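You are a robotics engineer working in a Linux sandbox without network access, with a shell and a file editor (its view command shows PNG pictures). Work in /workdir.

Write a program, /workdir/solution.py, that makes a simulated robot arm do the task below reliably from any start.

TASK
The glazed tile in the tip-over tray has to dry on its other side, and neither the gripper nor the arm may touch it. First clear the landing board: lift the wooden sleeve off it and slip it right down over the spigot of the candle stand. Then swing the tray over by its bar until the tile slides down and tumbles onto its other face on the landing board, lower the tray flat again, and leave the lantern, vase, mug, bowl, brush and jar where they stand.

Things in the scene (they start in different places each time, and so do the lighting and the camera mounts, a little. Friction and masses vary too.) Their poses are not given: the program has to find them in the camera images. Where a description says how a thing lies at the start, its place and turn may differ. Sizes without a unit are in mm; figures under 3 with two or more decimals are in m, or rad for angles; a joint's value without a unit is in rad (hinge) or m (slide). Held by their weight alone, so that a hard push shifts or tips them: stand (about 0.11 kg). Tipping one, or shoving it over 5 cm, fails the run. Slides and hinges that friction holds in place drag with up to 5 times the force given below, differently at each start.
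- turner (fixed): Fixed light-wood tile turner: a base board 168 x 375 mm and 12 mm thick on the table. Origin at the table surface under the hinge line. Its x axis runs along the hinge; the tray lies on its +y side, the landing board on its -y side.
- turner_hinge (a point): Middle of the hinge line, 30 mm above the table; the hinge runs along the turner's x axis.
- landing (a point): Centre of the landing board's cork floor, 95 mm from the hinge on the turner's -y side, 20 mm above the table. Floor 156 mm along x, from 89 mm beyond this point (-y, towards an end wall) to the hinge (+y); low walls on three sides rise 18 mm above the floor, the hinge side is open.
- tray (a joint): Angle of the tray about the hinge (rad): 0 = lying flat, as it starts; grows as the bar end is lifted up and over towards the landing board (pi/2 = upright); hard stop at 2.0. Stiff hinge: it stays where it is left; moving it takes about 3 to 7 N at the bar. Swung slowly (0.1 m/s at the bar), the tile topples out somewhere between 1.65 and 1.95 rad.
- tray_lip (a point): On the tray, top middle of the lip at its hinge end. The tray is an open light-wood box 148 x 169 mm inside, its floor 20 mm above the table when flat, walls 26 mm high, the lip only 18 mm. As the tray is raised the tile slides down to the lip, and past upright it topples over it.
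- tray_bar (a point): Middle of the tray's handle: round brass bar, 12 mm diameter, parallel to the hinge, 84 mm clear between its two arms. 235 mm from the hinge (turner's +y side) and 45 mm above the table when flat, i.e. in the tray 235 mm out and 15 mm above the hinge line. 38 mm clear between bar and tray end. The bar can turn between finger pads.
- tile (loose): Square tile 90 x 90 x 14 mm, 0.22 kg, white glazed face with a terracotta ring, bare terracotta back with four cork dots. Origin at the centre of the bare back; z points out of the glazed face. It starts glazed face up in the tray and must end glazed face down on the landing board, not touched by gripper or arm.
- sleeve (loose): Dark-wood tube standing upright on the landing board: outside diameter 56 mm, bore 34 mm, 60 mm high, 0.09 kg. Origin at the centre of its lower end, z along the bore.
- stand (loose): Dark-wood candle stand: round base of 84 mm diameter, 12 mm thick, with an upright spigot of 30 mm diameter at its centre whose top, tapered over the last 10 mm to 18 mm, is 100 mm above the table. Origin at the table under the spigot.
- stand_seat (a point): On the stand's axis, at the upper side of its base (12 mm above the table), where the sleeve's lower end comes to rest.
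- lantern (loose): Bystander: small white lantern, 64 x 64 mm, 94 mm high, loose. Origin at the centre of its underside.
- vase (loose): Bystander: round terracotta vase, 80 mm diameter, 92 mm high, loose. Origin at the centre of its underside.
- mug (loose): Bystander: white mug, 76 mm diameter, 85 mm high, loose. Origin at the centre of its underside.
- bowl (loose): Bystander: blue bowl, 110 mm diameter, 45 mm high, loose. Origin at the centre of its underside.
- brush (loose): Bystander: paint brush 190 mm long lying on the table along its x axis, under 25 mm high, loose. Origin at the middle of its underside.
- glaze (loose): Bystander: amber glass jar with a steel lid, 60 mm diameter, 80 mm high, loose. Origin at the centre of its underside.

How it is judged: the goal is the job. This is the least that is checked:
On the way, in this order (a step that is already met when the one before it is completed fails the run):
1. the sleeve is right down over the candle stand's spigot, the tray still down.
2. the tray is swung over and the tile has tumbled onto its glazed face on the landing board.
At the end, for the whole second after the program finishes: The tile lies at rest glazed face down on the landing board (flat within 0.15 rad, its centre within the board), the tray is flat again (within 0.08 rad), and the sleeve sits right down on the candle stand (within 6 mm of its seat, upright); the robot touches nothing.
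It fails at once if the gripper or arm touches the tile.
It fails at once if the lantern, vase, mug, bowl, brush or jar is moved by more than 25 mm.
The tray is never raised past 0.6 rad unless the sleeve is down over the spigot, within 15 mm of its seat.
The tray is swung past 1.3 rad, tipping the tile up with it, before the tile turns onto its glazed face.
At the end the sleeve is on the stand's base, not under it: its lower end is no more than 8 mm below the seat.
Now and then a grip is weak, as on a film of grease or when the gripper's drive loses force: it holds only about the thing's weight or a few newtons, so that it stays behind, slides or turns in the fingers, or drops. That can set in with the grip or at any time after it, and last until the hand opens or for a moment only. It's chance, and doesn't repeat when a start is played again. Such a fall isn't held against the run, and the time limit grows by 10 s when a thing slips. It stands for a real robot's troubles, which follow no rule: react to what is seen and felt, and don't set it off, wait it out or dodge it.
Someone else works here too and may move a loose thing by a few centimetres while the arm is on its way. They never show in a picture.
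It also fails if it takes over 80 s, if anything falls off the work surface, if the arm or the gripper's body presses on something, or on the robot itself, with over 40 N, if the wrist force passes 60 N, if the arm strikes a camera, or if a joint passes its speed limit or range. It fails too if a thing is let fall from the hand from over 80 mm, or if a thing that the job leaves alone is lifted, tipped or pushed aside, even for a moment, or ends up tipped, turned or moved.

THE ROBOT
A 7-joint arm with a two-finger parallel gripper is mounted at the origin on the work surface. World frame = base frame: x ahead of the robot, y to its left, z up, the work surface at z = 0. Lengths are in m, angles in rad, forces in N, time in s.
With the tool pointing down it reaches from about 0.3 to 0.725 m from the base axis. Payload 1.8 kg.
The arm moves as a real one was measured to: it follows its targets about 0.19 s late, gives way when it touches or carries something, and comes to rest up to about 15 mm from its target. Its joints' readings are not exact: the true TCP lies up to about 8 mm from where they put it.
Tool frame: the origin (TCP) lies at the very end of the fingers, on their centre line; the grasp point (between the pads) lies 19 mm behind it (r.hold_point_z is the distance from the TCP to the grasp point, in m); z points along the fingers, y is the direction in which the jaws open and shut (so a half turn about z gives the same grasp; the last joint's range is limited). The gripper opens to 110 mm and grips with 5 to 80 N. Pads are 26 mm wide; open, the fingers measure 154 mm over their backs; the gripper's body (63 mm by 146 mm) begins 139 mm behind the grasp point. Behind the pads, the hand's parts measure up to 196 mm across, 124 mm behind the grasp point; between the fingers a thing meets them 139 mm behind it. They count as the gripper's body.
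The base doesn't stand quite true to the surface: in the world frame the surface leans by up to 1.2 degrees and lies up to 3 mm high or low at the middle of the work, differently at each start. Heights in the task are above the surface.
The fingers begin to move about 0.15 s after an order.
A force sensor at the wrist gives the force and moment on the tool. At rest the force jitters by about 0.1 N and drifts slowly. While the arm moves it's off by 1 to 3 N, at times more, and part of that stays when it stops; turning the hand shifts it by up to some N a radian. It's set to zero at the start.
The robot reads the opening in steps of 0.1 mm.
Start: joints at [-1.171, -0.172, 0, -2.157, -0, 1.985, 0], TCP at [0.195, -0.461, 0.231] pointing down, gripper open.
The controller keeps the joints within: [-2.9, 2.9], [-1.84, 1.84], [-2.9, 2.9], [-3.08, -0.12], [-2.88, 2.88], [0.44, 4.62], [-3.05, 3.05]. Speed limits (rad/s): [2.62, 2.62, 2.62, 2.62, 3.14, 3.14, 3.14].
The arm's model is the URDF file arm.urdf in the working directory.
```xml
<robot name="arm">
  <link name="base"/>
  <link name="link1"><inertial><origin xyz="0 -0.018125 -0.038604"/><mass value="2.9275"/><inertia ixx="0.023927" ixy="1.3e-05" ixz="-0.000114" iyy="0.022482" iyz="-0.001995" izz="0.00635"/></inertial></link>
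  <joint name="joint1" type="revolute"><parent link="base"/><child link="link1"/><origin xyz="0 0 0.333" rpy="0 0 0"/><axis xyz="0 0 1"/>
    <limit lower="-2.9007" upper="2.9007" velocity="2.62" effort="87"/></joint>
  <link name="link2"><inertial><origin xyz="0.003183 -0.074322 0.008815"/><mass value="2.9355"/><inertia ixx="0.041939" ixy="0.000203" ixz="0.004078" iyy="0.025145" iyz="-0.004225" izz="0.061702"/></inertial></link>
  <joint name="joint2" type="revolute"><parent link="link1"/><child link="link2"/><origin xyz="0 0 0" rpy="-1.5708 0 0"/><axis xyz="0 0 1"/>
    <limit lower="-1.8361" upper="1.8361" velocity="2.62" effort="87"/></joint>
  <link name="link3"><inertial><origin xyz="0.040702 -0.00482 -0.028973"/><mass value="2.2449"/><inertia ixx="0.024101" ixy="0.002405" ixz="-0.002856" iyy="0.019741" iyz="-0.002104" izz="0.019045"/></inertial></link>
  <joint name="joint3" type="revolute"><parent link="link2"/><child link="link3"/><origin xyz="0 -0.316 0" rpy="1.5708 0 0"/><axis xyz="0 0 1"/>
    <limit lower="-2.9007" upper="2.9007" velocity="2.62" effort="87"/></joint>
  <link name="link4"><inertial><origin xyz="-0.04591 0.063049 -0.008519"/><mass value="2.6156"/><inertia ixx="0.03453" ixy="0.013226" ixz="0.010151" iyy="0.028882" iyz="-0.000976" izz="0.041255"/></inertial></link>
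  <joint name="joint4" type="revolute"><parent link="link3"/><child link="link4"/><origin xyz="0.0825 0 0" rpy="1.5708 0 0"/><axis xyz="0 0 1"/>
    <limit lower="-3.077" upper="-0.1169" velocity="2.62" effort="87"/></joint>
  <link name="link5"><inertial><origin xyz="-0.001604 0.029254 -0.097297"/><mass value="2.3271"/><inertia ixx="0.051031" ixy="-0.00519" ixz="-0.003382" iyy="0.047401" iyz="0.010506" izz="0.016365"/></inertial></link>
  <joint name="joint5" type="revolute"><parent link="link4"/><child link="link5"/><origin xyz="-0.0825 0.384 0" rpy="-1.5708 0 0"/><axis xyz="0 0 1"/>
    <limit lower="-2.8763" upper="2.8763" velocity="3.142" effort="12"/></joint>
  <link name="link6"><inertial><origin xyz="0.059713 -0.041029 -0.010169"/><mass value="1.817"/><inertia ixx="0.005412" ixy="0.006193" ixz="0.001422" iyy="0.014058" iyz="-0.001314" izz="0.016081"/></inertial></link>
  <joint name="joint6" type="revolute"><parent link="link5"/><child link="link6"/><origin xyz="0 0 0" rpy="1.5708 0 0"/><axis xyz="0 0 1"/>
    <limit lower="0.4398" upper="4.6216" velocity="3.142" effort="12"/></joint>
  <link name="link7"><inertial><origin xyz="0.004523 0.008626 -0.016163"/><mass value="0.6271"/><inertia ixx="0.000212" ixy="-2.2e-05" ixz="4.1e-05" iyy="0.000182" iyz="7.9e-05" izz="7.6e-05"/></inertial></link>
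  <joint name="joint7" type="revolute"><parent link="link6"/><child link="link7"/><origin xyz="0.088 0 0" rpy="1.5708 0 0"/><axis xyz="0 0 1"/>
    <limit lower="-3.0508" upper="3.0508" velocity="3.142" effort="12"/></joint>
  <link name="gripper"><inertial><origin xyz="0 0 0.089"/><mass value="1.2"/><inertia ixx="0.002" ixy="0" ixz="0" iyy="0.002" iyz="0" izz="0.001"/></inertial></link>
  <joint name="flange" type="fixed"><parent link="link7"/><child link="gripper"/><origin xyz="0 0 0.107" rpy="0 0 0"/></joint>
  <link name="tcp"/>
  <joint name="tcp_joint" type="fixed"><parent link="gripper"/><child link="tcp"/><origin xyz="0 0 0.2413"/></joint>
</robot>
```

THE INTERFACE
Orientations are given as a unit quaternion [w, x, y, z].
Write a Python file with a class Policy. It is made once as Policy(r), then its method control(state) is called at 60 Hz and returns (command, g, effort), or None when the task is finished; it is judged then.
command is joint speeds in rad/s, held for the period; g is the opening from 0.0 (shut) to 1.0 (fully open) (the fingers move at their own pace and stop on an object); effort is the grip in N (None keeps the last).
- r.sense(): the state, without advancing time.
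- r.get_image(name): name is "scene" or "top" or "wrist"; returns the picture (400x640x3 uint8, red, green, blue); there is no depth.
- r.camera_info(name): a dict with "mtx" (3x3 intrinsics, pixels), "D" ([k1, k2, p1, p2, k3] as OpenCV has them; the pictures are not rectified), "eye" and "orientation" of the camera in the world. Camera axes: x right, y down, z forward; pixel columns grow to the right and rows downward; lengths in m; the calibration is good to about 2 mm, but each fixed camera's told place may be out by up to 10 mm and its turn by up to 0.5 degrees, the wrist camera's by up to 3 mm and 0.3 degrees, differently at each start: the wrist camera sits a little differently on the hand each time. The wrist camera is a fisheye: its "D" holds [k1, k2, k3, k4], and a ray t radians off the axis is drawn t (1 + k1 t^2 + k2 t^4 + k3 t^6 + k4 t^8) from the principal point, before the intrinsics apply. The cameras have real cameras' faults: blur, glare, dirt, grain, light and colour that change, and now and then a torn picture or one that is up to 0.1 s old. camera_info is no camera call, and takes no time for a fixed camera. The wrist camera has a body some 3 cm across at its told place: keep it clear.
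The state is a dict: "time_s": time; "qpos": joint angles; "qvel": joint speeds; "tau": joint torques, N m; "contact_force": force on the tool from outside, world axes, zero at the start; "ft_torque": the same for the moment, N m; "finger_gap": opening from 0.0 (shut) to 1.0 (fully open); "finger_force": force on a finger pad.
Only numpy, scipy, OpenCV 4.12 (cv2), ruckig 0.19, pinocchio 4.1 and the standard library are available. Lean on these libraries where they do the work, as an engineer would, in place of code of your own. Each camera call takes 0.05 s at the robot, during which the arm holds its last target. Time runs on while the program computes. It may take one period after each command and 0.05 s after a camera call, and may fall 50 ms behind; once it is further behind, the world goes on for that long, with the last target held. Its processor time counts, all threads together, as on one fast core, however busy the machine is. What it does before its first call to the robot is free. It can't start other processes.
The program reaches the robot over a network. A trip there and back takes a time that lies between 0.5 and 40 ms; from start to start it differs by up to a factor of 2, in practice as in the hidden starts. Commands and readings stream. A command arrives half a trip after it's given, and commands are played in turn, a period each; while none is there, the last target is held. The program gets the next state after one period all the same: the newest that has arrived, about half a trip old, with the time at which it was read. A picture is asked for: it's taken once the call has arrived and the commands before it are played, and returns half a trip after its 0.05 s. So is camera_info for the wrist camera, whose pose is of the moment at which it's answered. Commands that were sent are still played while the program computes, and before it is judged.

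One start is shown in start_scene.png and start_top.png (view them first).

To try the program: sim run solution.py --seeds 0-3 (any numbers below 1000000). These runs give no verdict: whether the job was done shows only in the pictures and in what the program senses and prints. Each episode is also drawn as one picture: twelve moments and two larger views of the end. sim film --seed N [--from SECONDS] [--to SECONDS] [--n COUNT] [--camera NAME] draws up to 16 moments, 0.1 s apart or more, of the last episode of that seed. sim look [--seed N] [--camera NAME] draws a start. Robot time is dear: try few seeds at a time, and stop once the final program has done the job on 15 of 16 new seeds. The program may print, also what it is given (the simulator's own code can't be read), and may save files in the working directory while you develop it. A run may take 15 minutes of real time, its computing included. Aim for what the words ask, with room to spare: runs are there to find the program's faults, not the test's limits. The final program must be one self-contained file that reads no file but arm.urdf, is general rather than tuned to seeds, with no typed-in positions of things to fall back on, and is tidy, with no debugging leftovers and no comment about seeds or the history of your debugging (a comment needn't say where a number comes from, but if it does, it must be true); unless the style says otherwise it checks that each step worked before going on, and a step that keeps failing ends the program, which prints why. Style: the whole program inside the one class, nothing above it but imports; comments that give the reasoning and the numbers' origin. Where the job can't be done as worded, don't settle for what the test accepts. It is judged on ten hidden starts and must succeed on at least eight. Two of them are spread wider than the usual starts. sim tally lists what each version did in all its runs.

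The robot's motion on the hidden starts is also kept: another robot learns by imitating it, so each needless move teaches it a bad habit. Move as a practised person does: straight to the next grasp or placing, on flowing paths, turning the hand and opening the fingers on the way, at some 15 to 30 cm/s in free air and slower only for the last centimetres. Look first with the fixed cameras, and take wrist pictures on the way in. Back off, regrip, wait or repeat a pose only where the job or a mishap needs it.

View /workdir/start_scene.png

View /workdir/start_top.png

```bash
cd /workdir; ls -la; sim --help; sim run --help; sim look --help; sim film --help; nproc; python -V; pip list 2>/dev/null
```

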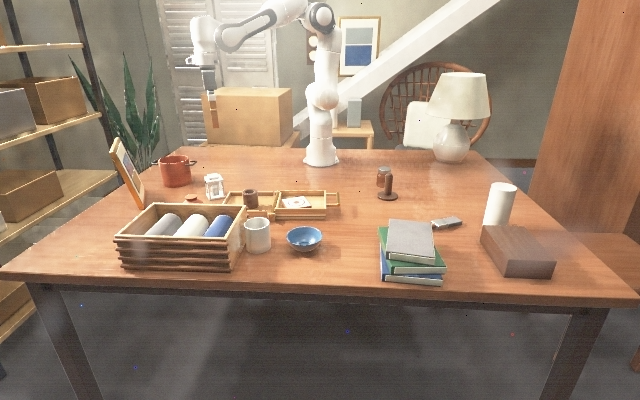

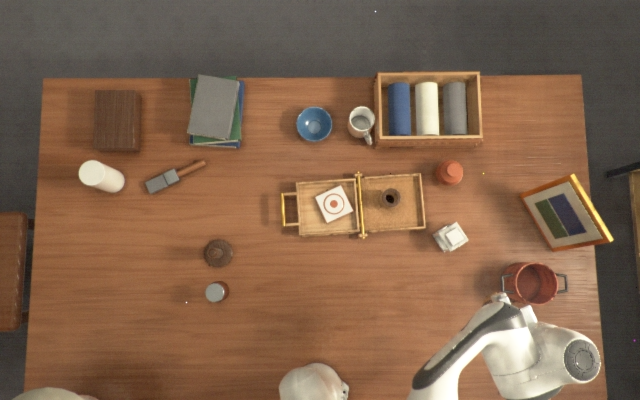

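```text
total 744
drwxr-xr-x  3 agent agent   4096 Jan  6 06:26 .
drwxr-xr-x 23 root  root    4096 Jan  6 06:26 ..
-rw-r--r--  1 agent agent   3548 Jan  1  1970 arm.urdf
drwxr-xr-x  2 agent agent   4096 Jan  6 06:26 pics
-rw-r--r--  1 agent agent 388629 Jan  1  1970 start_scene.png
-rw-r--r--  1 agent agent 354852 Jan  1  1970 start_top.png
usage: sim [-h] {run,look,film,tally} ...

positional arguments:
  {run,look,film,tally}

options:
  -h, --help            show this help message and exit
usage: sim run [-h] [--seeds SEEDS] [--film] program

positional arguments:
  program

options:
  -h, --help     show this help message and exit
  --seeds SEEDS
  --film
usage: sim look [-h] [--seed SEED] [--camera CAMERA]

options:
  -h, --help       show this help message and exit
  --seed SEED
  --camera CAMERA
usage: sim film [-h] [--seed SEED] [--from START] [--to STOP] [--n N]
                [--camera CAMERA]

options:
  -h, --help       show this help message and exit
  --seed SEED
  --from START
  --to STOP
  --n N
  --camera CAMERA
4
Python 3.13.15
```

```bash
cd /workdir; for s in 0 1 2; do sim look --seed $s --camera top; done; sim look --seed 0 --camera wrist; sim look --seed 0;  ls pics; sim tally; python -c "import cv2, pinocchio, ruckig, scipy; print(cv2.__version__, scipy.__version__)"; python -c "import matplotlib"
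```

```text
picture: /workdir/pics/look_1.png
picture: /workdir/pics/look_2.png
picture: /workdir/pics/look_3.png
picture: /workdir/pics/look_4.png
picture: /workdir/pics/look_5.png
look_1.png
look_2.png
look_3.png
look_4.png
look_5.png
no runs yet
4.12.0 1.16.1
Traceback (most recent call last):
  File "<string>", line 1, in <module>
    import matplotlib
ModuleNotFoundError: No module named 'matplotlib'
```

View /workdir/pics/look_1.png

View /workdir/pics/look_2.png

View /workdir/pics/look_3.png

View /workdir/pics/look_4.png

View /workdir/pics/look_5.png

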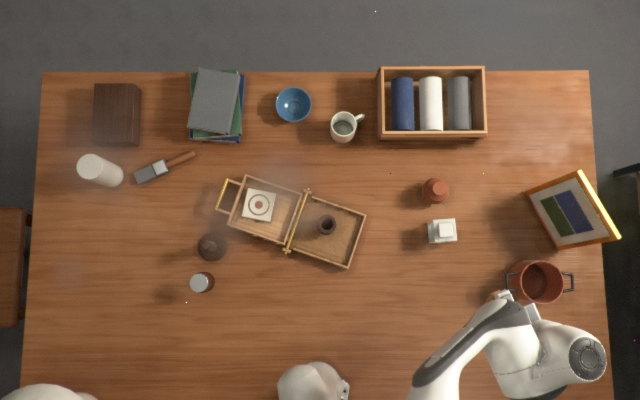

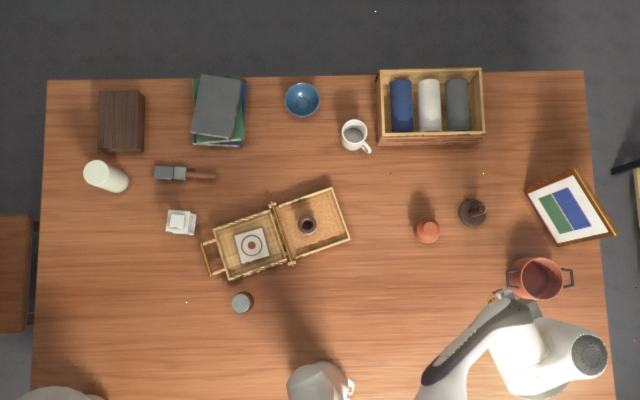

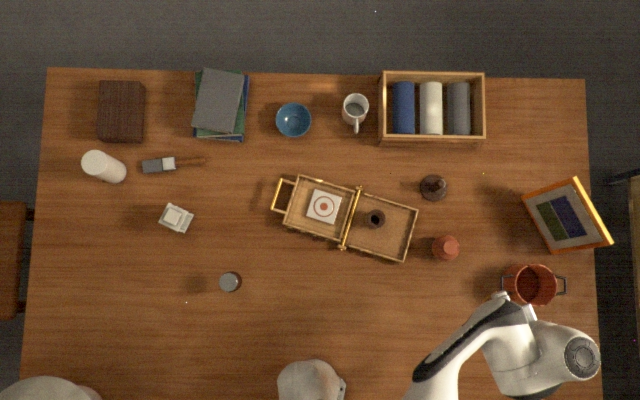

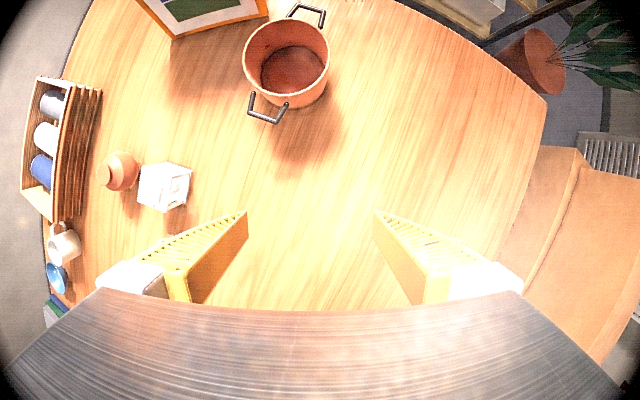

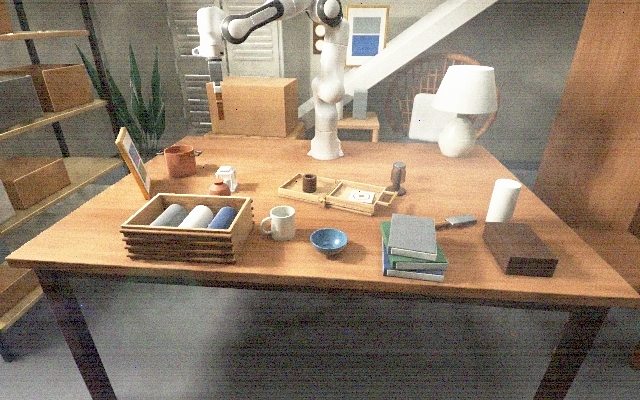

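```bash
cd /workdir; mkdir -p data; cat > cap.py <<'E'
import numpy as np, pickle, os, time
class Policy:
    def __init__(s,r):
        s.r=r
        d={}
        for n in ('top','scene','wrist'):
            d[n]=[r.get_image(n) for _ in range(2 if n!='wrist' else 1)]; d[n+'_info']=r.camera_info(n)
        d['state']=r.sense()
        k=len([f for f in os.listdir('data') if f.startswith('cap')])
        pickle.dump(d,open('data/cap_%d.pkl'%time.time_ns(),'wb'))
        print({k:v for k,v in d.items() if 'info' in k or k=='state'}, r.hold_point_z, [a for a in dir(r) if a[0]!='_'])
    def control(s,st): return None
E
time sim run cap.py --seeds 0-1; ls data
```

```text
seed 0: ran (1.56 s)
  peaks (forces smoothed over 0.04 s; joint_speed as a share of its limit): {'wrist_N': 0.06, 'joint_speed': 0.0}
  printed:
    {'top_info': {'mtx': array([[510.33333333,   0.        , 319.5       ],
           [  0.        , 510.33333333, 197.38888889],
           [  0.        ,   0.        ,   1.        ]]), 'D': array([0.0297, 0.    , 0.    , 0.    , 0.    ]), 'eye': array([ 0.36092267, -0.0238955 ,  1.5411091 ]), 'orientation': array([ 0.04806224, -0.701855  ,  0.70950126, -0.04120126])}, 'scene_info': {'mtx': array([[340.64,   0.  , 316.53],
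           [  0.  , 339.72, 192.51],
           [  0.  ,   0.  ,   1.  ]]), 'D': array([ 0.057, -0.05 ,  0.   ,  0.   ,  0.   ]), 'eye': array([1.6612569 , 0.09418687, 0.61130648]), 'orientation': array([-0.36438259,  0.56851066,  0.62915379, -0.38494995])}, 'wrist_info': {'mtx': array([[265.145,   0.   , 315.96 ],
           [  0.   , 265.475, 198.75 ],
           [  0.   ,   0.   ,   1.   ]]), 'D': array([-1.84e-02, -1.22e-03, -1.33e-03,  4.00e-05]), 'eye': array([ 0.21481533, -0.52309997,  0.45399016]), 'orientation': array([-0.01985381, -0.19812571,  0.97517531,  0.09687697])}, 'state': {'time_s': 0.2583, 'qpos': array([-1.17100587e+00, -1.72351105e-01,  6.40876066e-04, -2.15575582e+00,
           -6.55584943e-06,  1.98536830e+00,  1.10262185e-06]), 'qvel': array([-5.61721214e-04,  3.58572009e-04,  6.43089572e-04, -1.65017477e-04,
            1.97187863e-04,  3.44432411e-04, -9.60671432e-05]), 'tau': array([ -0.1203562 , -26.34154602,  -0.43133046,  24.97849645,
             0.75609999,   2.54382389,   0.04534457]), 'contact_force': array([-0.0457657 ,  0.08679408, -0.00902524]), 'ft_torque': array([ 0.00579445, -0.00746394, -0.00291199]), 'finger_force': 0.0, 'finger_gap': 0.9995294117647059}} 0.0189 ['PlanningError', 'camera_info', 'get_image', 'hold_point_z', 'sense']
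seed 1: ran (1.56 s)
  peaks (forces smoothed over 0.04 s; joint_speed as a share of its limit): {'wrist_N': 0.04, 'joint_speed': 0.0}
  printed:
    {'top_info': {'mtx': array([[510.33333333,   0.        , 319.5       ],
           [  0.        , 510.33333333, 197.38888889],
           [  0.        ,   0.        ,   1.        ]]), 'D': array([0.0297, 0.    , 0.    , 0.    , 0.    ]), 'eye': array([0.3637459 , 0.00705107, 1.55944236]), 'orientation': array([ 0.04300489, -0.69868133,  0.71302589, -0.03986305])}, 'scene_info': {'mtx': array([[340.64,   0.  , 316.53],
           [  0.  , 339.72, 192.51],
           [  0.  ,   0.  ,   1.  ]]), 'D': array([ 0.057, -0.05 ,  0.   ,  0.   ,  0.   ]), 'eye': array([1.67476305, 0.08135175, 0.54680087]), 'orientation': array([-0.37598661,  0.57116875,  0.61356804, -0.39488553])}, 'wrist_info': {'mtx': array([[265.145,   0.   , 315.96 ],
           [  0.   , 265.475, 198.75 ],
           [  0.   ,   0.   ,   1.   ]]), 'D': array([-1.84e-02, -1.22e-03, -1.33e-03,  4.00e-05]), 'eye': array([ 0.21481726, -0.52309739,  0.45399216]), 'orientation': array([-0.01985475, -0.19812954,  0.9751746 ,  0.09687603])}, 'state': {'time_s': 0.2583, 'qpos': array([-1.17100454e+00, -1.72351511e-01,  6.46111720e-04, -2.15575480e+00,
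           -2.34948327e-06,  1.98536049e+00,  1.79029293e-06]), 'qvel': array([-1.63672762e-04, -8.58522750e-05, -7.62722478e-04, -2.08324260e-04,
           -5.71216328e-04,  1.41414975e-05,  1.36719845e-04]), 'tau': array([  0.29122128, -26.54622499,   0.27543989,  24.92357828,
             0.76888934,   2.62508029,  -0.0428739 ]), 'contact_force': array([-0.06939136,  0.05817009, -0.07882252]), 'ft_torque': array([ 0.00876658, -0.0023669 ,  0.00234771]), 'finger_force': 0.0, 'finger_gap': 0.9995294117647059}} 0.0189 ['PlanningError', 'camera_info', 'get_image', 'hold_point_z', 'sense']
2 run
cap_1799216850136633687.pkl
cap_1799216850508506434.pkl

real	0m9.788s
user	0m0.054s
sys	0m0.027s
```

```bash
cd /workdir; sed -i '/print(/d' cap.py; time sim run cap.py --seeds 2-17 | tail -1; cat > common.py <<'E'
import numpy as np, pickle, glob, cv2
from scipy.spatial.transform import Rotation as Ro
def caps(): return [pickle.load(open(f,'rb')) for f in sorted(glob.glob('data/cap_*'))]
def Rq(q): return Ro.from_quat(q,scalar_first=True).as_matrix()
def proj(info,P,fish=False):
    R=Rq(info['orientation']); X=(np.asarray(P,float).reshape(-1,3)-info['eye'])@R
    if fish:
        r=np.hypot(X[:,0],X[:,1]); t=np.arctan2(r,X[:,2]); k=info['D']; d=t*(1+k[0]*t**2+k[1]*t**4+k[2]*t**6+k[3]*t**8)/np.maximum(r,1e-9)
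    else:
        r2=(X[:,0]**2+X[:,1]**2)/X[:,2]**2; k=info['D']; d=(1+k[0]*r2+k[1]*r2**2)/X[:,2]
    K=info['mtx']; return (X[:,:2]*d[:,None])*[K[0,0],K[1,1]]+K[:2,2]
def ortho(img,info,z,x0=.2,x1=.8,y0=-.6,y1=.6,res=.002,fish=False):
    X,Y=np.meshgrid(np.arange(x1,x0,-res),np.arange(y1,y0,-res),indexing='ij')
    uv=proj(info,np.c_[X.ravel(),Y.ravel(),np.full(X.size,z)],fish).reshape(*X.shape,2).astype('f4')
    return cv2.remap(img,uv[...,0],uv[...,1],cv2.INTER_CUBIC)
def save(n,im): cv2.imwrite(n,np.ascontiguousarray(im[...,::-1]))
def grid(ims,n):
    ims=list(ims)
    while len(ims)%n: ims.append(ims[0]*0)
    return np.vstack([np.hstack(ims[i:i+n]) for i in range(0,len(ims),n)])
E
python -c "
from common import *
C=caps()
save('a.png',grid([ortho(c['top'][0],c['top_info'],.02) for c in C],3))
c=C[0]; save('b.png',grid([ortho(c['top'][0],c['top_info'],.03,.3,.7,-.4,.4,.0008) for c in C[:2]],1))
save('c.png',grid([cv2.resize(c['scene'][0][130:260,150:470],None,fx=2.5,fy=2.5,interpolation=cv2.INTER_CUBIC) for c in C[:8]],2))
"
```

View /workdir/a.png

View /workdir/b.png

View /workdir/c.png

```text
16 run

real	1m3.441s
user	0m0.072s
sys	0m0.029s
```

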